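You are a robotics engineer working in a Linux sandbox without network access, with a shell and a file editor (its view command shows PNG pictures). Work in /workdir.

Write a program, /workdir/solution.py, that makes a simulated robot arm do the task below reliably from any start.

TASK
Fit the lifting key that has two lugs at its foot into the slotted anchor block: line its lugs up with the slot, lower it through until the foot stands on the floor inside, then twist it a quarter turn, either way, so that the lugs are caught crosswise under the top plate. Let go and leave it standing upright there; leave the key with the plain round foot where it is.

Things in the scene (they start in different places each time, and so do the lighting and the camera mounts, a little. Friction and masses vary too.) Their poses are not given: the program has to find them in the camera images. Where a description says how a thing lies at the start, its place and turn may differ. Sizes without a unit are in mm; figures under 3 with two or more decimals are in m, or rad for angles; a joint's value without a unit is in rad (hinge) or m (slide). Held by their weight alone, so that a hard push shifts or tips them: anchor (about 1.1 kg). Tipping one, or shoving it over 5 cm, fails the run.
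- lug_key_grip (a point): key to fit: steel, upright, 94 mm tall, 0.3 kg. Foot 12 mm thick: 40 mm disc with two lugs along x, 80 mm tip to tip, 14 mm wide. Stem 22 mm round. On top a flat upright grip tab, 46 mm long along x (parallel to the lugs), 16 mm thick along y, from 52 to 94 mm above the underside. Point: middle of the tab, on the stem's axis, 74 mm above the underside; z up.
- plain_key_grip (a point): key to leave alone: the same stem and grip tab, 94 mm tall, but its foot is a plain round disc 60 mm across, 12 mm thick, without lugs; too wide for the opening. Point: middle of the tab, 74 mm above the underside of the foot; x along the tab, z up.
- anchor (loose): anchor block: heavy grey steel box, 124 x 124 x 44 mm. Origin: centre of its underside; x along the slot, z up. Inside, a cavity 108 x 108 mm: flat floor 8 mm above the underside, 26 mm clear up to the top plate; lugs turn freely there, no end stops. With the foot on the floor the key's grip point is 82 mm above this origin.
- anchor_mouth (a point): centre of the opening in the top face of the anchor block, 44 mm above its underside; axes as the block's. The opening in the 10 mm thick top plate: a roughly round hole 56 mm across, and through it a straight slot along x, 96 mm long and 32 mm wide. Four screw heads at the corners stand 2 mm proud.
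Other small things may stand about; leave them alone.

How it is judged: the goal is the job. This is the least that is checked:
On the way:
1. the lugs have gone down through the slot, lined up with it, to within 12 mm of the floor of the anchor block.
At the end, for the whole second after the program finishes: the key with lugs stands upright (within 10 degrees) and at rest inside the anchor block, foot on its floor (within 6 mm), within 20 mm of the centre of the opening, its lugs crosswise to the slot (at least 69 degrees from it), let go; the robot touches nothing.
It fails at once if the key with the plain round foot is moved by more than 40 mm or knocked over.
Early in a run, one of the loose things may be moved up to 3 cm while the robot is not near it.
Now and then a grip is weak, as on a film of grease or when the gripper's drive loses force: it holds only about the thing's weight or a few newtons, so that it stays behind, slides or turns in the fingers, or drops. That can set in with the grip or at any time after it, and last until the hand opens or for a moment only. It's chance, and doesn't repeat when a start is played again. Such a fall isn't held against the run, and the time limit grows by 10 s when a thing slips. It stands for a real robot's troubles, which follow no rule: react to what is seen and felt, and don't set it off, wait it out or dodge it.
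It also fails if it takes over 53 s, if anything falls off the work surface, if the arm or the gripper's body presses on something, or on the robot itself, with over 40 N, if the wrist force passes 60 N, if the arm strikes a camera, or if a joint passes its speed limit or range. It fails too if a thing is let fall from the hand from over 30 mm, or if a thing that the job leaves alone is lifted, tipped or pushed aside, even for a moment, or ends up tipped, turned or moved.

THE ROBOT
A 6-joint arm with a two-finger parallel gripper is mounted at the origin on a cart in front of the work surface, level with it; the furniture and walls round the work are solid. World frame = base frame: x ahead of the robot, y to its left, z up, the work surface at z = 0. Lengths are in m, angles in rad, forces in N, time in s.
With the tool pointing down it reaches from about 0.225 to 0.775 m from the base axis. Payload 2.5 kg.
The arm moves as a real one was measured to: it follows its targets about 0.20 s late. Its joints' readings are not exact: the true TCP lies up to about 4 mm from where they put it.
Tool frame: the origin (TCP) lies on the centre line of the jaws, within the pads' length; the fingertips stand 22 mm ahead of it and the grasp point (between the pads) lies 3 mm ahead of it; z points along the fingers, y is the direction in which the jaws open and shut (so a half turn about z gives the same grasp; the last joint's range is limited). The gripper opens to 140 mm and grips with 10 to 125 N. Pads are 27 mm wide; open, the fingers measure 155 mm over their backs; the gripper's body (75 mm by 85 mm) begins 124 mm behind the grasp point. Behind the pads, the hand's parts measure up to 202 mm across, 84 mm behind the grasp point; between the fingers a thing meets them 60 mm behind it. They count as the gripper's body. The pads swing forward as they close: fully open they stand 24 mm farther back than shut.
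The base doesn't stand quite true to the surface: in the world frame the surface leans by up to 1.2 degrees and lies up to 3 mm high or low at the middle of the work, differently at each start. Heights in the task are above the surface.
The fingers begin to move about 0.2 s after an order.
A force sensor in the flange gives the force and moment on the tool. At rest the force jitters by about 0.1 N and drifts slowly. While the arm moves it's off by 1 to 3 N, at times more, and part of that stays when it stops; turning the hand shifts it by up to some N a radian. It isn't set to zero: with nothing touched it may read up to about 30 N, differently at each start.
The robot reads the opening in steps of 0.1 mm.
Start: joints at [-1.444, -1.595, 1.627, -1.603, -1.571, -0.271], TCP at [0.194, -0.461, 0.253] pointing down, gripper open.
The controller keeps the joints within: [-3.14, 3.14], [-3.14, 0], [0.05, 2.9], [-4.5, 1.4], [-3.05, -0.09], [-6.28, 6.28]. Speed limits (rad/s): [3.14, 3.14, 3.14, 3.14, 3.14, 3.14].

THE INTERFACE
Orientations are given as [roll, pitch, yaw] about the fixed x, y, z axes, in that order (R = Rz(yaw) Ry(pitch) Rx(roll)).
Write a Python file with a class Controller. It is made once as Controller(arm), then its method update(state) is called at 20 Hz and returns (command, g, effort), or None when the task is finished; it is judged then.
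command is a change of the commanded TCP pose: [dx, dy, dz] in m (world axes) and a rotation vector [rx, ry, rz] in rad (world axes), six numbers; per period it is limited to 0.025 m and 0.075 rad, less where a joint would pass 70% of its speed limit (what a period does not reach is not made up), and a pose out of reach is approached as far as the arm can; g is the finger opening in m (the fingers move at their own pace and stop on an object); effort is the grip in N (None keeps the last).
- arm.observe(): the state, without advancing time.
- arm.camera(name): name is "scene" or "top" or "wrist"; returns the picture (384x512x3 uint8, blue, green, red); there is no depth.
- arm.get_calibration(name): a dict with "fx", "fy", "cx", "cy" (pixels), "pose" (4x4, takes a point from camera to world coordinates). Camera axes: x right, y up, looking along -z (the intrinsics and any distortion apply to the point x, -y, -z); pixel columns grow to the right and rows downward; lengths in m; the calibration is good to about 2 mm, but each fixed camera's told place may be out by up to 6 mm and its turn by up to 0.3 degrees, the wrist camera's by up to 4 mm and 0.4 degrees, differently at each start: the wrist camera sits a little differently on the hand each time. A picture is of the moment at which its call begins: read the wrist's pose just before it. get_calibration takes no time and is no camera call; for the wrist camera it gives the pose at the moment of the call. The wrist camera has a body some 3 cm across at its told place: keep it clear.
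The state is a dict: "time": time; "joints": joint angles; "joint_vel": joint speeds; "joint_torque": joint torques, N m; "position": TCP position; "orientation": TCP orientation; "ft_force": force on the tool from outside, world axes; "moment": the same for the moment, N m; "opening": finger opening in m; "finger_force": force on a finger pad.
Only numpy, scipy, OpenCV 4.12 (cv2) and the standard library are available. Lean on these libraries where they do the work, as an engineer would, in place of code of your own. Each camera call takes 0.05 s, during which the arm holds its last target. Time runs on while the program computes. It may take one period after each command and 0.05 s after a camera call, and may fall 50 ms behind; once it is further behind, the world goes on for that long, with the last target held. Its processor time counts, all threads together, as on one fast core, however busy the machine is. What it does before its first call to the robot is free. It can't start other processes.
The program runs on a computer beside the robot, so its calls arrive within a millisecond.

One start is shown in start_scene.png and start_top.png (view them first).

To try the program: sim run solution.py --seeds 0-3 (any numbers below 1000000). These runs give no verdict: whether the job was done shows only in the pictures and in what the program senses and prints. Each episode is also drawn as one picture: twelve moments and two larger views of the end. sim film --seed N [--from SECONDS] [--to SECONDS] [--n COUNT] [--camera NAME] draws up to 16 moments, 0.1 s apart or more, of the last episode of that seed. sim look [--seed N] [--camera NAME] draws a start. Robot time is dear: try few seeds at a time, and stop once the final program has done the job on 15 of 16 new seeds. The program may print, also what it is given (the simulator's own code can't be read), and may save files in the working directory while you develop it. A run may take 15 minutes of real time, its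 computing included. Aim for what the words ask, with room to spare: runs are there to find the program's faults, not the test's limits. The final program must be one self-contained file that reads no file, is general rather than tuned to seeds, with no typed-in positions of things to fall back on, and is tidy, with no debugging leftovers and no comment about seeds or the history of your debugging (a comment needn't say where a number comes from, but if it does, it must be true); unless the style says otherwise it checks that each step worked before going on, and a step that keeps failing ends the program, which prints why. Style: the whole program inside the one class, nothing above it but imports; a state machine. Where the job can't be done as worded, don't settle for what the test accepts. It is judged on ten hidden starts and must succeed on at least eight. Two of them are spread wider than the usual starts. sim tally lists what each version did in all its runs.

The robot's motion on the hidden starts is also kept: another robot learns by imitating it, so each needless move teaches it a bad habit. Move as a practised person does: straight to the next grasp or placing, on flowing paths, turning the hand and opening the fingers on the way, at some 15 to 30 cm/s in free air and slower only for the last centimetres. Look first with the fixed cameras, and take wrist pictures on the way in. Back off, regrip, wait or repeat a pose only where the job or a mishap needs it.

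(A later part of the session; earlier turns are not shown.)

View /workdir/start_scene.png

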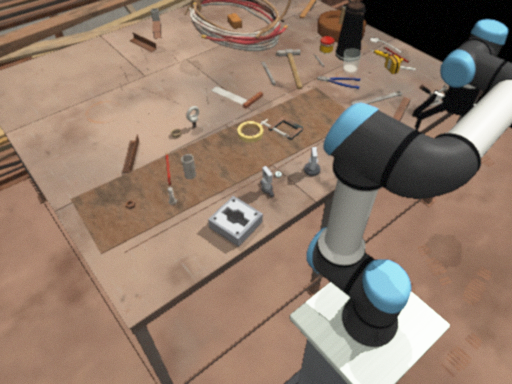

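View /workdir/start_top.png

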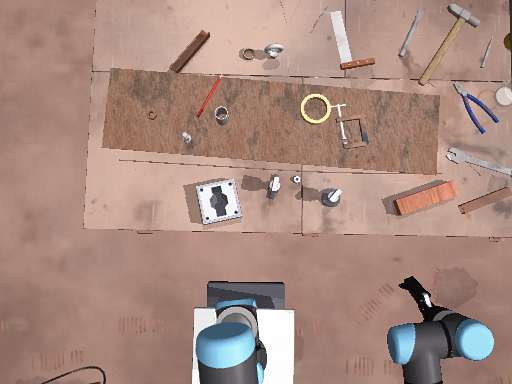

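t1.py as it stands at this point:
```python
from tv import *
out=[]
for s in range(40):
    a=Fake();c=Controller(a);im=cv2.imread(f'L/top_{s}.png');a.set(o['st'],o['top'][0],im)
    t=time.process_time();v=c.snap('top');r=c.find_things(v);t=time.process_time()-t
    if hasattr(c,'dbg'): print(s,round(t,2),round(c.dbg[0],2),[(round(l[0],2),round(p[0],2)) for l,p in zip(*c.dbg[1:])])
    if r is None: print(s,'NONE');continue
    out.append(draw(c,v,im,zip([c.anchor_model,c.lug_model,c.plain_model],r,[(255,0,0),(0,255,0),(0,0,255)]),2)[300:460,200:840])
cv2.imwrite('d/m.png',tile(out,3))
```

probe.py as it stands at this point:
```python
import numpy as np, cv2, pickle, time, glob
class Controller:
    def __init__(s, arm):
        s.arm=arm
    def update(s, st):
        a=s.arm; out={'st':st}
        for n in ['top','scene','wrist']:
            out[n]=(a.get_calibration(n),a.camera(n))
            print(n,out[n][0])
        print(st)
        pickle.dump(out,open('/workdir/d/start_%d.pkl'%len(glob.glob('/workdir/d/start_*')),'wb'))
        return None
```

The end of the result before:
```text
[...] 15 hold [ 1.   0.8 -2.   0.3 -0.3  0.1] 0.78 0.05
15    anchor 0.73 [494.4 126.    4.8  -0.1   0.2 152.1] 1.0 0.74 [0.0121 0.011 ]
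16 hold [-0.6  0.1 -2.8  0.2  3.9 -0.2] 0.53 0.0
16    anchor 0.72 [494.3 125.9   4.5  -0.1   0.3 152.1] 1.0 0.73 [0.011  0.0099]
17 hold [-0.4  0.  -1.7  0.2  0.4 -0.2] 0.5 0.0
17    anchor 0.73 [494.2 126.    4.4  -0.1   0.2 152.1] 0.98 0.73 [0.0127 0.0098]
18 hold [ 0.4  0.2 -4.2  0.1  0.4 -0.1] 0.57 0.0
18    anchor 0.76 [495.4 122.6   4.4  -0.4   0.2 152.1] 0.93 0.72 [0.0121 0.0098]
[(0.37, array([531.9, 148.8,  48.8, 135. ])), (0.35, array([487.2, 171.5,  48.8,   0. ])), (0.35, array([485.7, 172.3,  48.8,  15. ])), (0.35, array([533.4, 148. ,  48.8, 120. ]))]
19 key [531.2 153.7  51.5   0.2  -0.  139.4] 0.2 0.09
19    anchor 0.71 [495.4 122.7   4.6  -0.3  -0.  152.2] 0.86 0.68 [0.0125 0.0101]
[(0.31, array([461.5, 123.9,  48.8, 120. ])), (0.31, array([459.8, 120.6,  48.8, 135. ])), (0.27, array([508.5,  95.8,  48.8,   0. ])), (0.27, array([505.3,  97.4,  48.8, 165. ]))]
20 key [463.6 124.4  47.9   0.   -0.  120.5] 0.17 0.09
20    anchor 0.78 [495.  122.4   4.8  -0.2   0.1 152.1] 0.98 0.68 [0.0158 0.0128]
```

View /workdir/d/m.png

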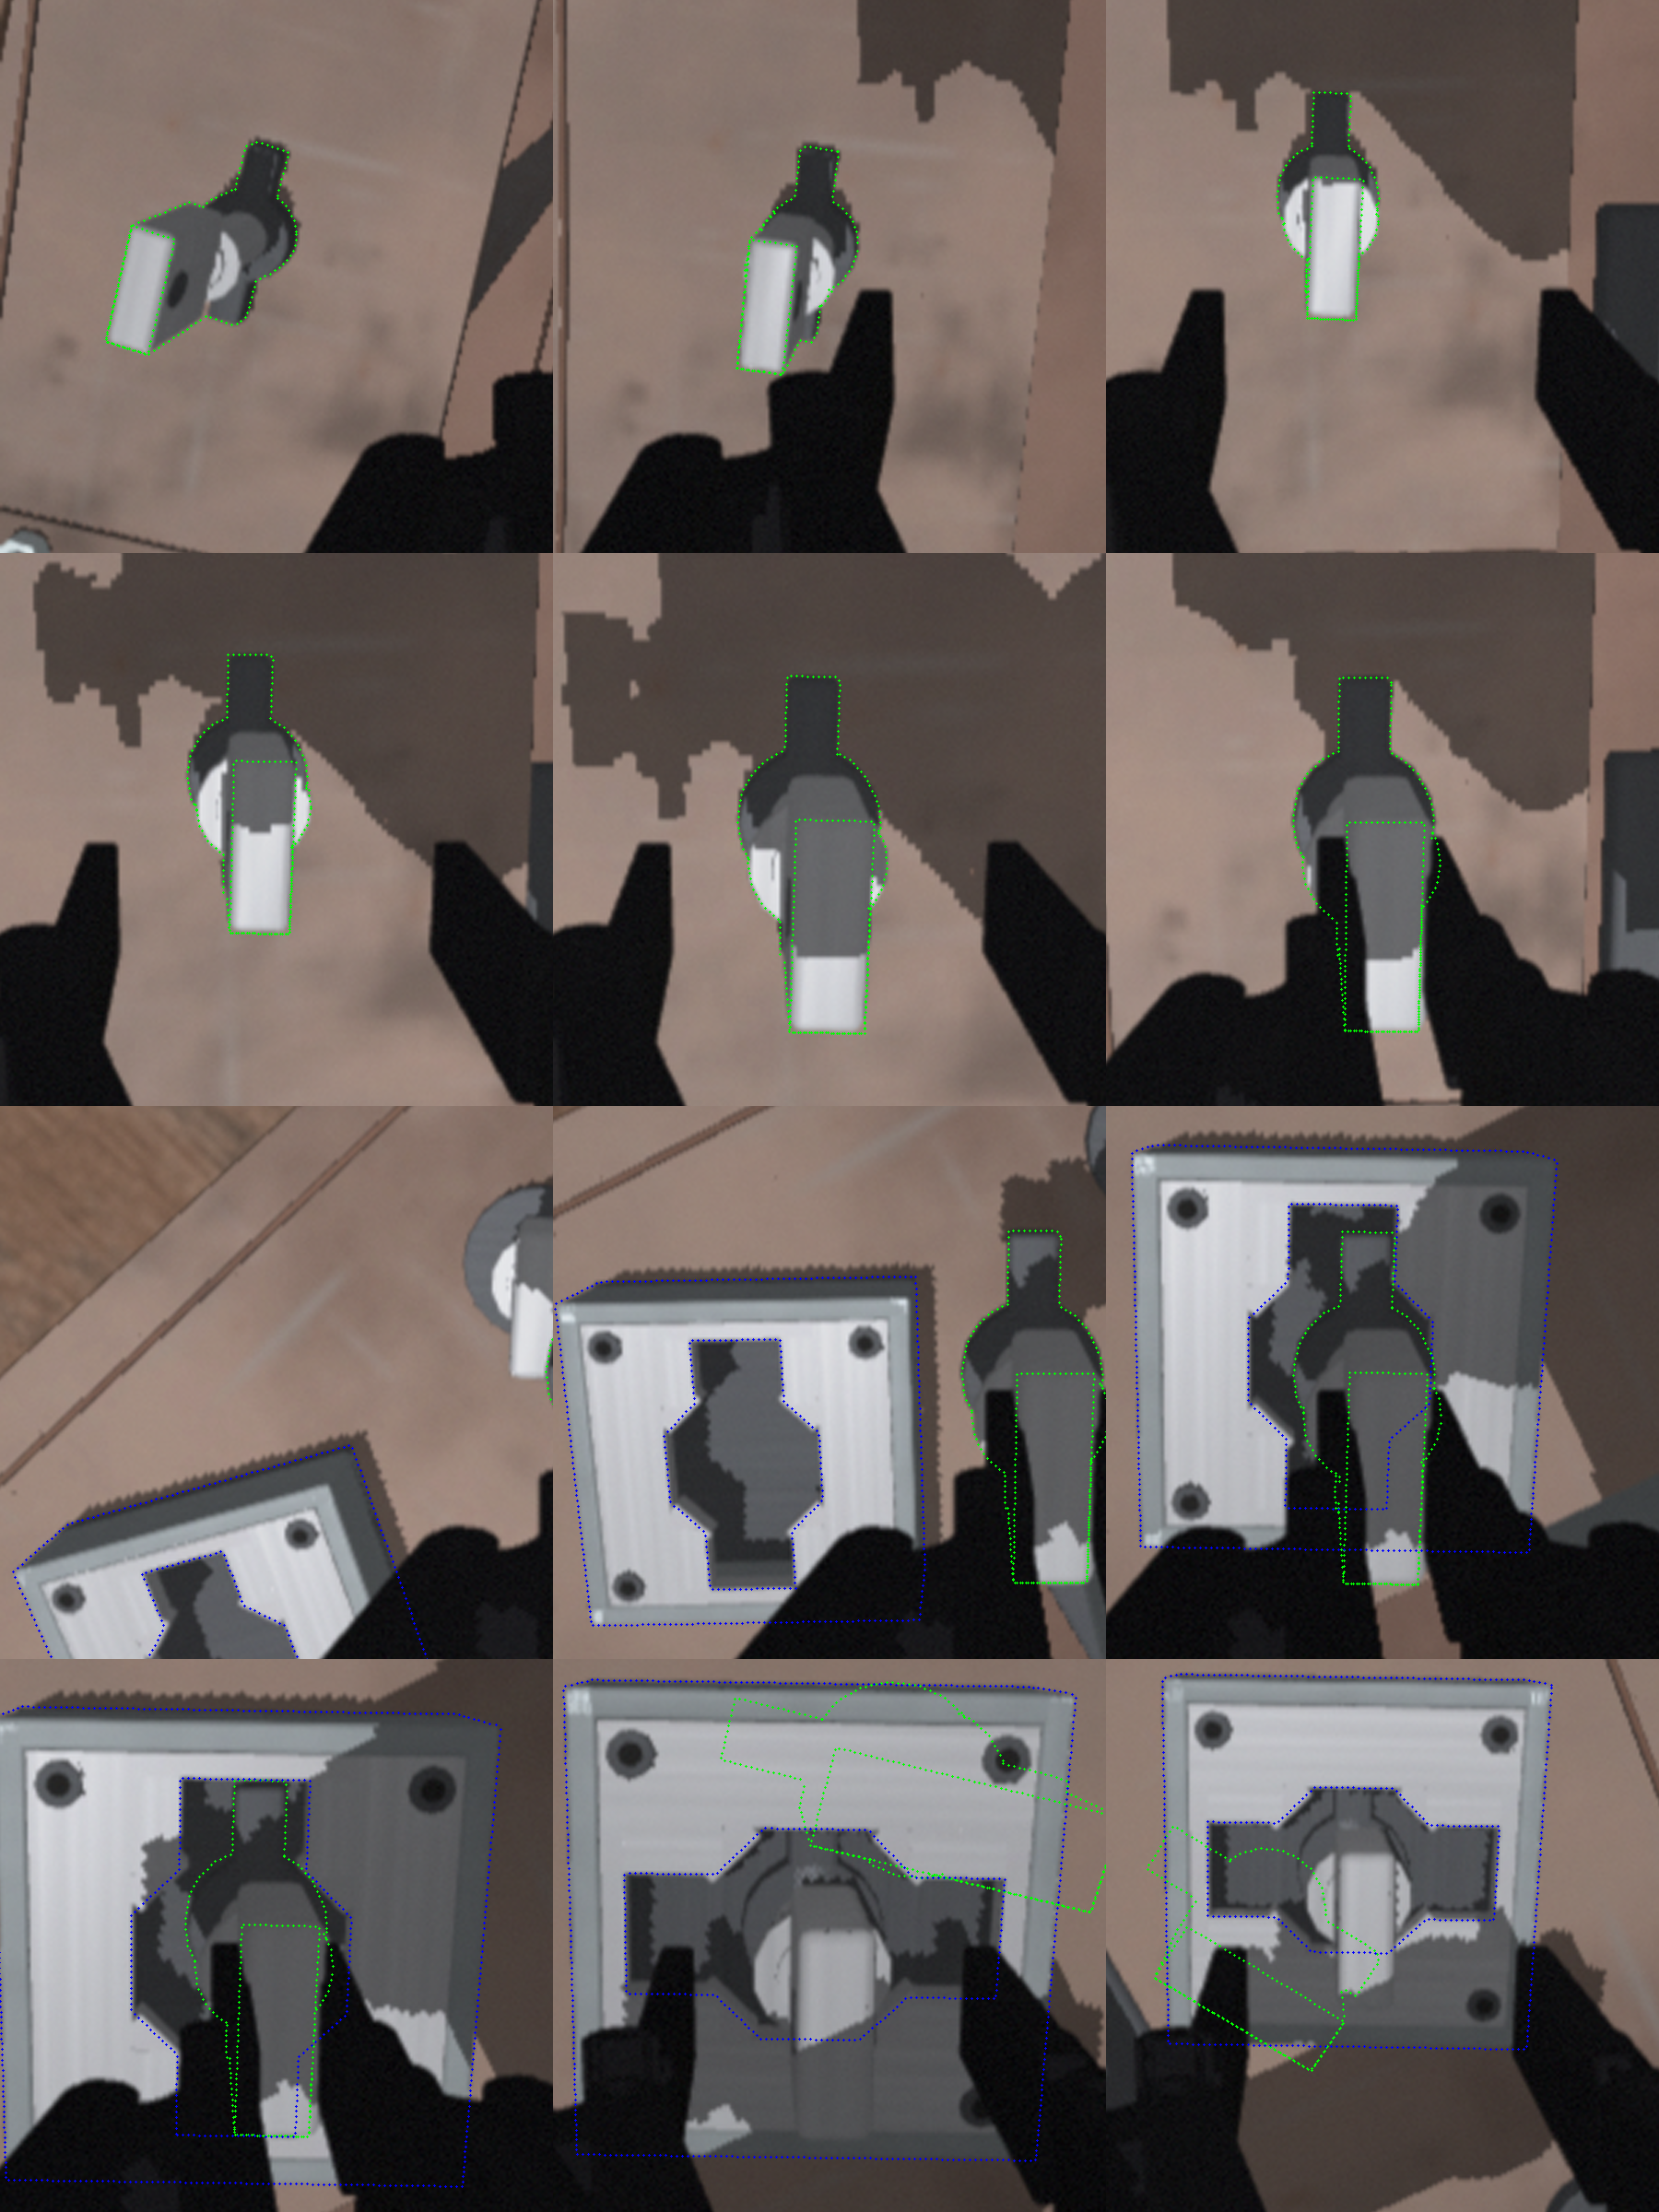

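```bash
cd /workdir; cat > head.txt <<'E'
from collections import Counter, deque
from types import SimpleNamespace

import cv2
import numpy as np
from scipy.optimize import least_squares
from scipy.spatial.transform import Rotation


class Controller:
    """Puts the lug key through the anchor's slot and twists it a quarter turn.

    A state machine:  look > reach > grip > carry > lower > twist > release > withdraw.
    A key that slides in the fingers is set down (carry > lower > release) and gripped anew.
    A key that is lost is searched for (survey) and, if it has toppled, stood up first.
    Poses are 4x4 matrices; a thing's origin is the centre of its underside.
    """

    # Heights above a thing's underside.
    FLOOR, PLATE, KEY_TOP = 0.008, 0.044, 0.094
    GRASP = 0.082               # of the TCP on the key; keeps the fingertips off the collar
    OPEN, EFFORT = 0.05, 25.0
    OPEN_WIDE, EFFORT_FIRM = 0.075, 60.0    # for a toppled key, taken across the tab's edges
    SPEED, TURN_SPEED = 0.25, 1.4
    CONTACT = 5.0               # N, more than the key's weight and the sensor's error together
    UPRIGHT = 0.5               # rad; a key that leans further has toppled
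    TRIES, STATE_TIME = 4, 9.0

    # Doubt about a pose, along and about the thing's own axes.
    FROM_AFAR = (0.01, 0.01, 0.002, 0.002, 0.002, 0.3)
    STANDING = (0.01, 0.01, 0.01, 0.01, 0.01, 0.2)
    ANY_WAY = (0.01, 0.01, 0.01, 0.2, 0.2, 0.3)
    IN_HAND = (0.004, 0.003, 0.012, 0.005, 0.08, 0.02)

    def __init__(self, arm):
        self.arm = arm
        self.build_models()
        self.steel_limit = None
        self.top_view = None
        self.anchor = self.key = self.plain = None
        self.key_doubt = self.STANDING
        self.home = None            # where the key first stood
        self.hold = None            # the key in the tool frame
        self.spot = None            # where to set the key down, if not in the anchor
        self.plain_seen = False
        self.twisted = False
        self.command = None         # the commanded TCP pose
        self.velocity, self.turn_rate = np.zeros(3), 0.0
        self.opening, self.effort = self.OPEN, self.EFFORT
        self.forces = deque(maxlen=5)
        self.last_step = self.last_motion = self.last_picture = 0.0
        self.mishaps = Counter()
        self.time = 0.0
        self.enter("look")

    # ------------------------------------------------------------- state machine

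    def update(self, state):
        self.time, self.sensed = state["time"], state
        self.tool = self.pose(state["position"], *state["orientation"][::-1])
        self.forces.append(state["ft_force"][2])
        resting = self.time - self.last_motion > 0.6
        if self.command is None or (resting and not self.near(self.tool, self.command, 0.003, 0.02)):
            self.command = self.tool.copy()
        before = self.command.copy()
        if self.time - self.entered > self.STATE_TIME:
            self.stop(f"the step '{self.state}' did not finish")
        if self.state != "finished":
            getattr(self, self.state)()
        if self.state == "finished":
            return None
        step = np.r_[self.command[:3, 3] - before[:3, 3], self.turn_between(before, self.command)]
        self.last_step = self.time
        if np.abs(step).max() > 1e-4:
            self.last_motion = self.time
        else:
            self.velocity, self.turn_rate = np.zeros(3), 0.0
        return step, self.opening, self.effort

    def enter(self, state, **notes):
        """Switch state; `notes` is the new state's own memory."""
        self.state, self.entered, self.notes = state, self.time, SimpleNamespace(**notes)

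    def stop(self, why):
        print(f"Giving up at {self.time:.1f} s: {why}.")
        self.enter("finished")

    def mishap(self, why, state, **notes):
        print(f"{self.time:.1f} s: {why}.")
        self.mishaps[why] += 1
        if self.mishaps[why] >= self.TRIES:
            self.stop(f"{why}, {self.TRIES} times")
        else:
            self.enter(state, **notes)

    def look(self):
        """Find everything in the top picture."""
        view = self.snap("top")
        things = self.find_things(view)
        if things is None:
            return self.mishap("the top camera does not show the anchor and both keys", "look")
        self.anchor, self.key, self.plain = things
        self.top_view = self.without(view, (self.lug_model, self.key))
        self.enter("reach", seen=False)

    def reach(self):
        """Glide over the key and down round its tab, correcting from wrist pictures."""
        toppled = self.lean(self.key) > self.UPRIGHT
        self.opening, self.effort = (self.OPEN_WIDE, self.EFFORT_FIRM) if toppled else (self.OPEN, self.EFFORT)
        away = self.apart(self.tool, self.grasp_pose())
        if away < 0.22 and self.picture_due() and not (self.notes.seen and self.in_anchor()):
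            view = self.snap("wrist")
            self.track_plain(view)
            if self.track_key(view) and away < 0.07:
                self.notes.seen = True
        goal = self.grasp_pose()
        distance, turn = self.apart(self.command, goal), self.angle(self.command, goal)
        opened = self.sensed["opening"] > self.opening - 0.008
        off = max(distance / 0.008, turn / 0.1) if self.notes.seen and opened else 1.0
        above = max(0.05, self.plain[2, 3] + self.KEY_TOP + 0.04 - goal[2, 3]) if toppled else 0.05
        lift = min(above * min(off, 1) + 0.3 * distance, max(above, self.command[2, 3] - goal[2, 3]))
        low = self.command[2, 3] - goal[2, 3]
        if toppled and low > 0.03:
            self.notes.level = np.median(self.forces)
        self.steer(self.raised(goal, lift), sink=0.03 + 3 * max(low - 0.01, 0) if toppled else 0.18)
        if toppled and self.forces[-1] - getattr(self.notes, "level", np.inf) > self.CONTACT:
            self.command[2, 3] = self.tool[2, 3] + 0.002    # the fingertips have met the bench
            self.enter("grip", settled=None)
        elif off < 1 and self.near(self.command, goal, 0.002, 0.02) and self.near(self.tool, goal, 0.015, 0.1):
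            self.enter("grip", settled=None)
        elif not self.notes.seen and self.time - self.last_motion > 0.5:
            self.mishap("the key is not where it was", "survey", rise=0.0)

    def grip(self):
        """Close the fingers and check that they have the tab."""
        self.opening = 0.0
        width, last = self.sensed["opening"], self.notes.settled
        self.notes.settled = width
        if self.time - self.entered < 0.3 or abs(width - last) > 0.0005:
            return
        toppled = self.lean(self.key) > self.UPRIGHT
        if not (0.036 < width < 0.052 if toppled else self.has_tab()):
            if self.time - self.entered > 0.8:
                self.mishap("the fingers did not close on the tab", "survey", rise=0.0)
            return
        self.hold, self.spot = np.linalg.inv(self.tool) @ self.key, None
        if self.home is None:
            self.home = self.key
        if toppled:
            self.spot = self.standing_spot()
        if self.in_anchor():
            self.enter("twist", goal=self.twist_pose(), level=np.median(self.forces) - 3)
        else:
            self.enter("carry", start=self.tool, aloft=False, seen=False)

    def carry(self):
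        """Lift the key, make sure that it comes along, and bring it over the slot (or over
        `spot`), high enough for whatever is on the way."""
        notes = self.notes
        if self.sensed["opening"] < 0.008:
            return self.lose_key()
        risen = self.tool[2, 3] - notes.start[2, 3]
        if self.held_askew():
            notes.aloft = risen > 0.07
        elif self.picture_due() if notes.aloft else risen > 0.008:
            view = self.snap("wrist")
            slid = self.track_hold(view)
            view = self.without(view, (self.lug_model, view.tool @ self.hold))
            self.track_plain(view)
            if self.apart(self.tool, self.anchor) < 0.22 and self.track_anchor(view):
                notes.seen |= self.near(self.tool, self.tool_for(self.anchor), 0.07, 0.4, flat=True)
            if slid and self.spot is None:
                below = self.on_bench(view.tool @ self.hold) if not notes.aloft else self.on_bench(self.command @ self.hold)
                if not notes.aloft:
                    self.spot = self.key
                    return self.mishap("the key slides in the fingers", "lower", level=None)
                if self.is_free(below):
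                    self.spot = below
                    return self.mishap("the key slides in the fingers", "lower", level=None)
            notes.aloft = True

        to_anchor = self.spot is None
        goal = self.tool_for(self.anchor if to_anchor else self.spot)
        distance = self.apart(self.command, goal)
        hover = self.PLATE + 0.012 if to_anchor else 0.02
        height = goal[2, 3] + min(hover + 0.3 * distance + 0.1 * self.angle(self.command, goal), 0.075)
        speed = self.SPEED if notes.aloft else 0.0
        for top, gap in self.obstacles(goal):
            needed = top + goal[2, 3] - (self.anchor if to_anchor else self.spot)[2, 3]
            height = max(height, needed + 0.006)
            if self.command[2, 3] < needed:
                speed = min(speed, gap / (0.1 + (needed - self.command[2, 3]) / 0.15))
        target = self.raised(goal, height - goal[2, 3])
        if not notes.aloft:
            target[:3, :3] = self.command[:3, :3]
            target[2, 3] = max(height, notes.start[2, 3] + (0.09 if self.held_askew() else 0.02))
        self.steer(target, across=speed, rise=0.2 if notes.aloft or self.held_askew() else 0.11)
        if notes.aloft and self.near(self.command, goal, 0.003, 0.03, flat=True) \
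                and self.near(self.tool, goal, 0.02, 0.15, flat=True):
            if notes.seen or not to_anchor:
                self.enter("lower", level=None)
            elif self.time - self.last_motion > 0.5:
                self.spot = self.home
                self.mishap("the wrist camera does not find the anchor", "carry", **vars(notes))

    def lower(self):
        """Let the key down, slowing towards the end, until its foot is felt to stand."""
        if self.sensed["opening"] < 0.008:
            return self.lose_key()
        to_anchor = self.spot is None
        goal = self.tool_for(self.raised(self.anchor, self.FLOOR) if to_anchor else self.spot)
        if self.notes.level is None:
            self.notes.level = np.median(self.forces)
        height = self.tool[2, 3] - goal[2, 3]
        touching = self.forces[-1] - self.notes.level > self.CONTACT
        # A weak grip lets the tab slide up unfelt, so the depth is limited too.
        deepest = -0.006 if self.held_askew() else min(-0.006, self.GRASP - 0.006 - self.hold[2, 3])
        if not touching and height > deepest:
            left = self.command[2, 3] - goal[2, 3]
            fastest = 0.05 if to_anchor and left < 0.05 else 0.15
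            return self.steer(self.raised(goal, deepest - 0.003), sink=np.clip(4 * left, 0.02, fastest))
        self.command[2, 3] = self.tool[2, 3] + 0.0002
        self.velocity[:] = 0
        if not to_anchor:
            self.key = self.spot
            self.key[:2, 3] = (self.tool @ self.hold)[:2, 3]
            self.key_doubt = self.STANDING
            self.enter("release")
        elif height < 0.027:
            self.enter("twist", goal=self.twist_pose(), level=self.notes.level)
        else:
            why = "the foot caught on the top plate"
            self.spot = self.home if self.mishaps[why] % 2 else None
            self.mishap(why, "carry", start=self.command.copy(), aloft=False, seen=False)

    def twist(self):
        """Turn a quarter, yielding upwards if the floor presses, and check the result."""
        goal = self.notes.goal
        if self.forces[-1] - self.notes.level > 2 * self.CONTACT and self.time - self.entered > 0.2:
            goal[2, 3] += 0.0002
        self.steer(goal)
        if self.angle(self.tool, goal) > 0.06:
            return
        view = self.snap("wrist")
        self.track_anchor(self.without(view, (self.lug_model, view.tool @ self.hold)))
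        self.key = self.pose((goal @ self.hold)[:3, 3], self.yaw(goal))
        self.key[2, 3] = self.anchor[2, 3] + self.FLOOR
        self.twisted = self.has_tab() and self.crosswise()
        self.opening = self.OPEN
        if self.twisted:
            self.enter("release")
        else:
            self.mishap("the key did not turn in the anchor", "survey", rise=0.0)

    def release(self):
        """Open the fingers, then leave the key or grip it again."""
        askew = self.held_askew()
        self.opening = self.OPEN_WIDE if askew else self.OPEN
        if self.sensed["opening"] > self.opening - (0.01 if askew else 0.025):
            if self.twisted or askew:
                self.enter("withdraw", goal=self.raised(self.command, 0.07))
            else:
                self.enter("regrip")

    def regrip(self):
        """With the open fingers still round the tab, see where the key has settled."""
        if self.sensed["opening"] < self.OPEN - 0.003:
            return
        if self.track_key(self.snap("wrist")):
            self.enter("reach", seen=True)
        else:
            self.mishap("the key did not stay where it was set down", "survey", rise=0.0)

    def withdraw(self):
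        """Rise clear of the key; if it has been twisted home, check that it stayed so."""
        self.steer(self.notes.goal)
        if not self.near(self.tool, self.notes.goal, 0.004 if self.twisted else 0.02, 0.1):
            return
        if not self.twisted:
            return self.enter("reach", seen=False)
        view = self.snap("wrist")
        self.track_anchor(self.without(view, (self.lug_model, self.key)))
        if self.track_key(view) and self.in_anchor() and self.crosswise():
            return self.finish()
        self.twisted = False
        self.mishap("the key is not seen crosswise in the anchor", "survey", rise=0.0)

    def survey(self):
        """Open the hand, rise, and search for the key round where it was last known."""
        self.opening = max(self.OPEN, min(self.sensed["opening"] + 0.01, self.OPEN_WIDE)) \
            if self.time - self.entered < 0.1 else self.opening
        yaw = self.yaw(self.command)
        goal = self.pose(self.key[:3, 3], yaw) @ self.pose([-0.05, 0, 0], roll=np.pi)
        goal[2, 3] = self.anchor[2, 3] + 0.2 + self.notes.rise
        if self.sensed["opening"] < self.opening - 0.01 and self.tool[2, 3] < goal[2, 3] - 0.05:
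            return self.steer(self.command)
        if self.command[2, 3] < goal[2, 3] - 0.035:
            return self.steer(self.raised(self.command, goal[2, 3] - self.command[2, 3]))
        self.steer(goal)
        if not self.near(self.tool, goal, 0.01, 0.1):
            return
        if not self.find_key(self.snap("wrist")):
            self.mishap("the key cannot be found", "survey", rise=self.notes.rise + 0.06)
        elif self.in_anchor() and self.crosswise():
            self.finish()
        else:
            self.enter("reach", seen=self.on_anchor())

    def lose_key(self):
        self.key = self.tool @ self.hold
        self.mishap("the key has left the fingers", "survey", rise=0.0)

    def finish(self):
        across = np.degrees(abs(self.wrap(self.yaw(self.key) - self.yaw(self.anchor))))
        print(f"Done at {self.time:.1f} s: the key stands {1000 * self.apart(self.key, self.anchor):.0f} mm "
              f"from the centre, its lugs {across:.0f} degrees from the slot.")
        self.enter("finished")

    # -------------------------------------------------------- motion and planning

    def steer(self, goal, across=SPEED, rise=0.2, sink=0.18):
        """Move the commanded pose one period towards `goal`, with smooth starts and stops."""
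        def pace(distance, top, braking):
            return min(top, np.hypot(np.sqrt(2 * braking * distance), 0.1 * braking) - 0.1 * braking)

        dt = np.clip(self.time - self.last_step, 0.05, 0.1)
        error, turn = goal[:3, 3] - self.command[:3, 3], self.turn_between(self.command, goal)
        distance, angle = np.linalg.norm(error[:2]) + 1e-9, np.linalg.norm(turn) + 1e-9
        wanted = np.r_[error[:2] / distance * pace(distance, across, 0.6),
                       np.sign(error[2]) * pace(abs(error[2]), rise if error[2] > 0 else sink, 0.8)]
        self.velocity = self.velocity + self.limit(self.limit(wanted, self.SPEED) - self.velocity, 1.2 * dt)
        tilting = np.linalg.norm(turn[:2]) > 0.2
        self.turn_rate = min(pace(angle, 0.8 if tilting else self.TURN_SPEED, 5.0), self.turn_rate + 6.0 * dt)
        spin = Rotation.from_rotvec(turn / angle * min(self.turn_rate * dt, 0.074))
        self.command = self.command.copy()
        self.command[:3, 3] += self.limit(self.velocity * dt, 0.0245)
        self.command[:3, :3] = spin.as_matrix() @ self.command[:3, :3]

    def grasp_pose(self):
        """The TCP pose for gripping: on the tab's flats from above or, if the key has toppled,
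        across the tab's edges with the hand tilted so that it can stand the key up."""
        if self.lean(self.key) < self.UPRIGHT:
            key = self.key if self.lean(self.key) > 0.06 else self.pose(self.key[:3, 3], self.yaw(self.key))
            grasp = key @ self.pose([0, 0, self.GRASP], roll=np.pi)
        else:
            tab = self.apply(self.key, [0, 0, 0.068])
            grasp = self.pose(tab, np.arctan2(self.key[1, 2], self.key[0, 2]), 0.65, np.pi)
            grasp = grasp @ self.pose([0, 0, -0.019])
        return self.handier(grasp, grasp @ self.pose([0, 0, 0], np.pi))

    def tool_for(self, place):
        """The TCP pose that stands the held key on `place`, either way round."""
        grasp = np.linalg.inv(self.hold)
        if self.held_askew():
            return place @ grasp
        place = self.pose(place[:3, 3], self.yaw(place))
        return self.handier(place @ grasp, place @ self.pose([0, 0, 0], np.pi) @ grasp)

    def handier(self, *poses):
        """The pose that needs the least turning of the wrist, allowing for the base's swing."""
        swing = np.arctan2(poses[0][1, 3], poses[0][0, 3]) - np.arctan2(self.command[1, 3], self.command[0, 3])
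        carried = self.pose([0, 0, 0], swing / 2) @ self.command
        return min(poses, key=lambda T: self.angle(carried, T))

    def twist_pose(self):
        """The commanded pose turned crosswise to the slot, towards the middle of the wrist's range."""
        short = self.wrap(self.yaw(self.anchor) + np.pi / 2 - self.yaw(self.command))
        if abs(short) > 1.3 and short * self.sensed["joints"][5] < 0:
            short -= np.sign(short) * np.pi
        goal = self.command.copy()
        goal[:3, :3] = self.pose([0, 0, 0], short)[:3, :3] @ goal[:3, :3]
        return goal

    def obstacles(self, goal):
        """For each thing on the carried key's way: the height that its foot must have there,
        and the distance still to go before it."""
        radius = 0.15 if self.held_askew() else 0.075 if self.plain_seen else 0.115
        things = [(self.plain, self.KEY_TOP + 0.018, min(radius, self.apart(self.plain, goal) - 0.015)),
                  (self.anchor, self.PLATE + 0.006, 0.13 if self.spot is None else min(0.13, self.apart(self.anchor, goal) - 0.01))]
        way = goal[:2, 3] - self.command[:2, 3]
        for T, top, radius in things:
            to_thing = T[:2, 3] - self.command[:2, 3]
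            ahead = np.clip(to_thing @ way / (way @ way + 1e-12), 0, 1)
            if np.linalg.norm(to_thing - ahead * way) < radius:
                yield T[2, 3] + top, max(np.linalg.norm(to_thing) - radius, 0)

    def on_bench(self, T):
        """An upright pose on the bench below T; its height lies between the two that are known."""
        home = self.key if self.home is None else self.home
        to_home, to_anchor = self.apart(T, home), self.apart(T, self.anchor)
        z = (home[2, 3] * to_anchor + self.anchor[2, 3] * to_home) / (to_home + to_anchor)
        return self.pose([T[0, 3], T[1, 3], z], self.yaw(T))

    def is_free(self, place, room=0.09):
        """Whether the key can stand there, clear of the other things and of any small steel."""
        grid = np.mgrid[-0.045:0.046:0.005, -0.045:0.046:0.005, 0:1].reshape(3, -1).T
        steel = self.sample(self.top_view.steel, self.project(self.top_view, place, grid)[None])
        return (steel > 0.5).sum() < 3 and self.apart(place, self.plain) > room and self.apart(place, self.anchor) > 0.13

    def standing_spot(self):
        """Where to stand a toppled key: at the nearest free place on the line from its first
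        place to the anchor, with the hand leaning across the arm's plane."""
        places = [self.on_bench(self.pose(self.home[:3, 3] + share * (self.anchor - self.home)[:3, 3]))
                  for share in np.linspace(0, 1, 21)]
        place = min((T for T in places if self.is_free(T, 0.12)), default=self.home,
                    key=lambda T: self.apart(T, self.tool))
        pointing = self.hold[2, :3]     # the fingers' direction in the key's frame
        across = np.arctan2(place[1, 3], place[0, 3]) + np.pi / 2 - np.arctan2(pointing[1], pointing[0])
        return min((self.pose(place[:3, 3], across + half) for half in (0, np.pi)),
                   key=lambda T: self.angle(self.command, T @ np.linalg.inv(self.hold)))

    def has_tab(self):
        return 0.011 < self.sensed["opening"] < 0.019

    def held_askew(self):
        """Whether the key was picked up toppled."""
        return self.hold[2, 2] > -np.cos(self.UPRIGHT)

    def on_anchor(self):
        return self.apart(self.key, self.anchor) < 0.075

    def in_anchor(self):
        return (self.apart(self.key, self.anchor) < 0.02 and self.lean(self.key) < 0.15
                and self.key[2, 3] - self.anchor[2, 3] < self.FLOOR + 0.014)

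    def crosswise(self):
        return abs(self.wrap(self.yaw(self.key) - self.yaw(self.anchor))) > np.radians(78)

    # ------------------------------------------------------- keeping track of things

    def picture_due(self):
        return self.time - self.last_picture > 0.22

    def track(self, view, model, T, doubt, least_silhouette):
        """A thing's pose near T, or None. If it is not found at once, it may have been moved."""
        for wide in (False, True):
            guess = T
            if wide:
                turned = [T @ self.pose([0, 0, 0], yaw) for yaw in (0, -0.25, 0.25)]
                guess = self.search(view, model, turned, 0.05)[0][1]
            found, share, silhouette = self.fit(view, model, guess, doubt)
            if share > 0.6 and silhouette > least_silhouette:
                return found
        return None

    def track_anchor(self, view):
        found = self.track(view, self.anchor_model, self.anchor, self.STANDING, 0.45)
        if found is not None:
            self.anchor = found
        return found is not None

    def track_key(self, view):
        if self.on_anchor():
            found, share, _ = self.fit(self.without_anchor_edges(view), self.lug_model, self.key, self.key_doubt)
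            found = found if share > 0.4 else None
        else:
            found = self.track(view, self.lug_model, self.key, self.key_doubt, 0.55)
        if found is not None:
            self.key = found
        return found is not None

    def track_plain(self, view):
        if not self.plain_seen and self.apart(view.tool, self.plain) < 0.2:
            score, found = self.search(view, self.plain_model, [self.plain], 0.045)[0]
            if score > 0.8:
                self.plain, self.plain_seen = found, True

    def track_hold(self, view):
        """Refresh the key's pose in the fingers; tells whether it has slid or swung in them."""
        found, share, silhouette = self.fit(view, self.lug_model, view.tool @ self.hold, self.IN_HAND, 16)
        if share < 0.7 or silhouette < 0.3:
            return False
        hold = np.linalg.inv(view.tool) @ found
        slid = not self.near(hold, self.hold, 0.008, 0.07)
        if slid:
            self.hold = hold
        else:
            self.hold[:2, 3] = hold[:2, 3]
            self.hold[:3, :3] = self.pose([0, 0, 0], self.wrap(self.yaw(hold) - self.yaw(self.hold)))[:3, :3] @ self.hold[:3, :3]
        return slid

    def find_key(self, view):
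        """Search a wrist picture for the key, standing or toppled, on the bench or on the anchor."""
        def standing(place):
            return [self.pose(place, yaw) for yaw in np.arange(12) * np.pi / 12]

        def lying(place):
            return [self.pose(place + [0, 0, 0.02], yaw, roll=1.62) @ self.pose([0, 0, -0.047])
                    for yaw in np.arange(24) * np.pi / 12]

        self.track_anchor(view)
        self.track_plain(view)
        bench = self.without(view, (self.anchor_model, self.anchor), (self.plain_model, self.plain))
        fits = []
        for place in self.patches(bench, 0.026, 0.07):
            place = self.on_bench(self.pose(place))
            if self.apart(place, self.key) > 0.3:
                continue
            guess = self.search(bench, self.lug_model, standing(place[:3, 3]), 0.04)[0][1]
            fits.append((self.fit(bench, self.lug_model, guess, self.STANDING), self.STANDING))
            guess = self.search(bench, self.lug_model, lying(place[:3, 3]), 0.04)[0][1]
            fits += [(self.fit(bench, self.lug_model, guess @ self.pose([0, 0, 0], roll), self.ANY_WAY), self.ANY_WAY)
                     for roll in (-0.3, 0.3)]
        fits = [(share + silhouette, T, doubt) for (T, share, silhouette), doubt in fits if share > 0.6 and silhouette > 0.5]
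        if not fits and self.apart(self.key, self.anchor) < 0.2:
            view, centre = self.without_anchor_edges(view), self.anchor[:3, 3]
            for guesses, radius, doubt in ((standing(centre + [0, 0, self.FLOOR]), 0.012, self.STANDING),
                                           (standing(centre + [0, 0, self.PLATE]), 0.055, self.ANY_WAY),
                                           (lying(centre + [0, 0, self.PLATE]), 0.06, self.ANY_WAY)):
                for _, guess in self.search(view, self.lug_model, guesses, radius, area=0)[:2]:
                    T, share, _ = self.fit(view, self.lug_model, guess, doubt)
                    if share > 0.5:
                        fits.append((share, T, doubt))
        if fits:
            _, self.key, self.key_doubt = max(fits, key=lambda fit: fit[0])
        return bool(fits)

E
python3 - <<'E'
s=open('vis.txt').read()
s=s.replace("self.ON_BENCH","self.FROM_AFAR").replace("        self.dbg = (score, lugs, plains)\n","")
s=s.replace('''    def build_models(self):''','''    @staticmethod
    def raised(T, height):
        T = T.copy()
        T[2, 3] += height
        return T

    @staticmethod
    def limit(vector, most):
        return vector * min(1.0, most / (np.linalg.norm(vector) + 1e-12))

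    @staticmethod
    def turn_between(A, B):
        return Rotation.from_matrix(B[:3, :3] @ A[:3, :3].T).as_rotvec()

    def angle(self, A, B):
        return np.linalg.norm(self.turn_between(A, B))

    def near(self, A, B, distance, angle, flat=False):
        return np.linalg.norm((A - B)[:2 if flat else 3, 3]) < distance and self.angle(A, B) < angle

    def build_models(self):''')
s=s.replace("""        blue, green, red = cv2.split(picture)
""","""        self.time = self.last_picture = now["time"] + 0.05
        blue, green, red = cv2.split(picture)
""")
s=s.replace('''    @staticmethod
    def sample(''','''    def without_anchor_edges(self, view):
        """The view with the anchor's own edges blanked out, for seeing a key against it."""
        known, square = view.known.copy(), self.anchor_model.parts[0][4:]
        for loop in (square, square * [0.88, 0.88, 1], self.anchor_model.mark):
            cv2.polylines(known, [np.round(self.project(view, self.anchor, loop)).astype(np.int32)], True, 0, 2)
        return SimpleNamespace(**{**vars(view), "known": known})

    @staticmethod
    def sample(''')
s=s.replace("def search(self, view, model, guesses, radius):","def search(self, view, model, guesses, radius, area=1.0):")
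s=s.replace("scene = [steel,","scene = [area * steel,").replace("gy * gy + 0.5)","gy * gy + 0.05)")
s=s.replace("""            area = cv2.warpAffine(""","""            body = cv2.warpAffine(""").replace("cv2.dilate(area, np.ones((7, 7))) - area","cv2.dilate(body, np.ones((7, 7))) - body").replace("(area / (area.sum()","(body / (body.sum()")
s=s.replace("np.tanh(2 * np.abs(","np.tanh(5 * np.abs(")
s=s.replace("""                e = misfit(x)
                return np.r_[trust * np.sign(e) * np.sqrt(np.log1p(e * e)) / 1.5, x]""","""                e = misfit(x) / tolerance
                return np.r_[trust * tolerance * np.sign(e) * np.sqrt(np.log1p(e * e)) / 1.5, x]""")
s=s.replace("trust = np.where(by_colour, 1.0, 0.5)[found]","trust, tolerance = np.where(by_colour, 1.0, 0.5)[found], max(1.0, radius / 3)")
a=s.index("    def find_things(");b=s.index("        def best(")
s=s[:a]+'''    def patches(self, view, least, most):
        """Places within reach where a steel patch is between `least` and `most` thick."""
        per_metre = view.K[0, 0] / (view.eye[2, 3] - 0.03)
        steel = cv2.morphologyEx((view.steel > 0).astype(np.uint8), cv2.MORPH_CLOSE, np.ones((3, 3)))
        thickness = 2 * cv2.distanceTransform(steel, cv2.DIST_L2, 5) / per_metre
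        window = np.ones((int(0.028 * per_metre) | 1,) * 2, np.uint8)
        peaks = (thickness == cv2.dilate(thickness, window)) & (thickness > least) & (thickness < most)
        centres = cv2.connectedComponentsWithStats(cv2.dilate(peaks.astype(np.uint8), window))[3][1:]
        places = [self.on_level(view, centre, 0.03) * [1, 1, 0] for centre in centres]
        return [p for p in places if p[0] > 0 and 0.3 < np.linalg.norm(p) < 0.8]

    def find_things(self, view):
        """Poses of the anchor and both keys in the top picture, or None."""
'''+s[b:]
s=s.replace("spots(view","self.patches(view")
open('solution.py','w').write(open('head.txt').read()+s)
E
cat > mkdev.py <<'E'
import sys
s=open('solution.py').read().replace('class Controller:','class Base:')
s+='''
import pickle,time as _t,os
FAULT=%r
class Rec:
    def __init__(s,arm,own): s.a=arm;s.own=own
    def observe(s): s.o=s.a.observe();return s.o
    def get_calibration(s,n): s.c=s.a.get_calibration(n);return s.c
    def camera(s,n):
        im=s.a.camera(n);s.own.pics.append([s.o,s.c,im,n,s.own.state,None]);return im
class Controller(Base):
    def __init__(s,arm):
        s.pics=[];s.log=[];s.fits=[];s.id=int(_t.time()*10)%%10**7;s.fault={};Base.__init__(s,Rec(arm,s))
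    def enter(s,state,**k):
        if s.log: print('  >',state,round(s.time,2),end=';' if state!='finished' else '\\n')
        Base.enter(s,state,**k)
    def fit(s,view,model,g,sg,reach=6):
        r=Base.fit(s,view,model,g,sg,reach)
        s.fits.append((len(s.pics)-1,s.state,'A' if model is s.anchor_model else 'H' if reach==16 else 'K',r,np.linalg.inv(view.tool)@r[0]));return r
    def update(s,st):
        t=_t.process_time();n=len(s.pics);s0=s.state
        r=Base.update(s,st)
        if FAULT: exec(open('/workdir/fault.py').read(),globals(),loc:={'s':s,'st':st,'r':r});r=loc['r']
        cp=lambda T:None if T is None else T.copy()
        if len(s.pics)>n: s.pics[-1][5]=(cp(s.anchor),cp(s.key),cp(s.plain),cp(s.hold))
        s.log.append((st,s.command.copy(),s0,_t.process_time()-t))
        if r is None or (s.state!=s0 and s.state=='survey' and False):
            pickle.dump((s.log,s.pics,s.fits),open('/workdir/d/r_%%d.pkl'%%s.id,'wb'));print('rec',s.id)
        return r
''' % (len(sys.argv)>1)
open('dev.py','w').write(s)
E
python3 t1.py | head; python3 mkdev.py; sim run dev.py --seeds 1-2
```

```text
seed 1: ran (12.28 s, 0.18 s of it while the program computed)
  peaks (forces smoothed over 0.04 s; joint_speed as a share of its limit): {'wrist_N': 14.1, 'joint_speed': 0.45}
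  printed:
      > grip 2.43;  > carry 2.88;  > lower 6.68;  > twist 8.18;  > release 9.83;  > withdraw 10.08;Done at 11.0 s: the key stands 4 mm from the centre, its lugs 90 degrees from the slot.
      > finished 10.98
    rec 2196815
seed 2: ran (11.47 s, 0.28 s of it while the program computed)
  peaks (forces smoothed over 0.04 s; joint_speed as a share of its limit): {'wrist_N': 19.58, 'joint_speed': 0.45}
  printed:
      > grip 2.58;  > carry 3.02;  > lower 5.88;  > twist 7.42;  > release 9.03;  > withdraw 9.28;Done at 10.2 s: the key stands 4 mm from the centre, its lugs 87 degrees from the slot.
      > finished 10.18
    rec 2196812
seed 1 drawn, picture: /workdir/pics/film_5_1.png
seed 2 drawn, picture: /workdir/pics/film_5_2.png
2 run
```

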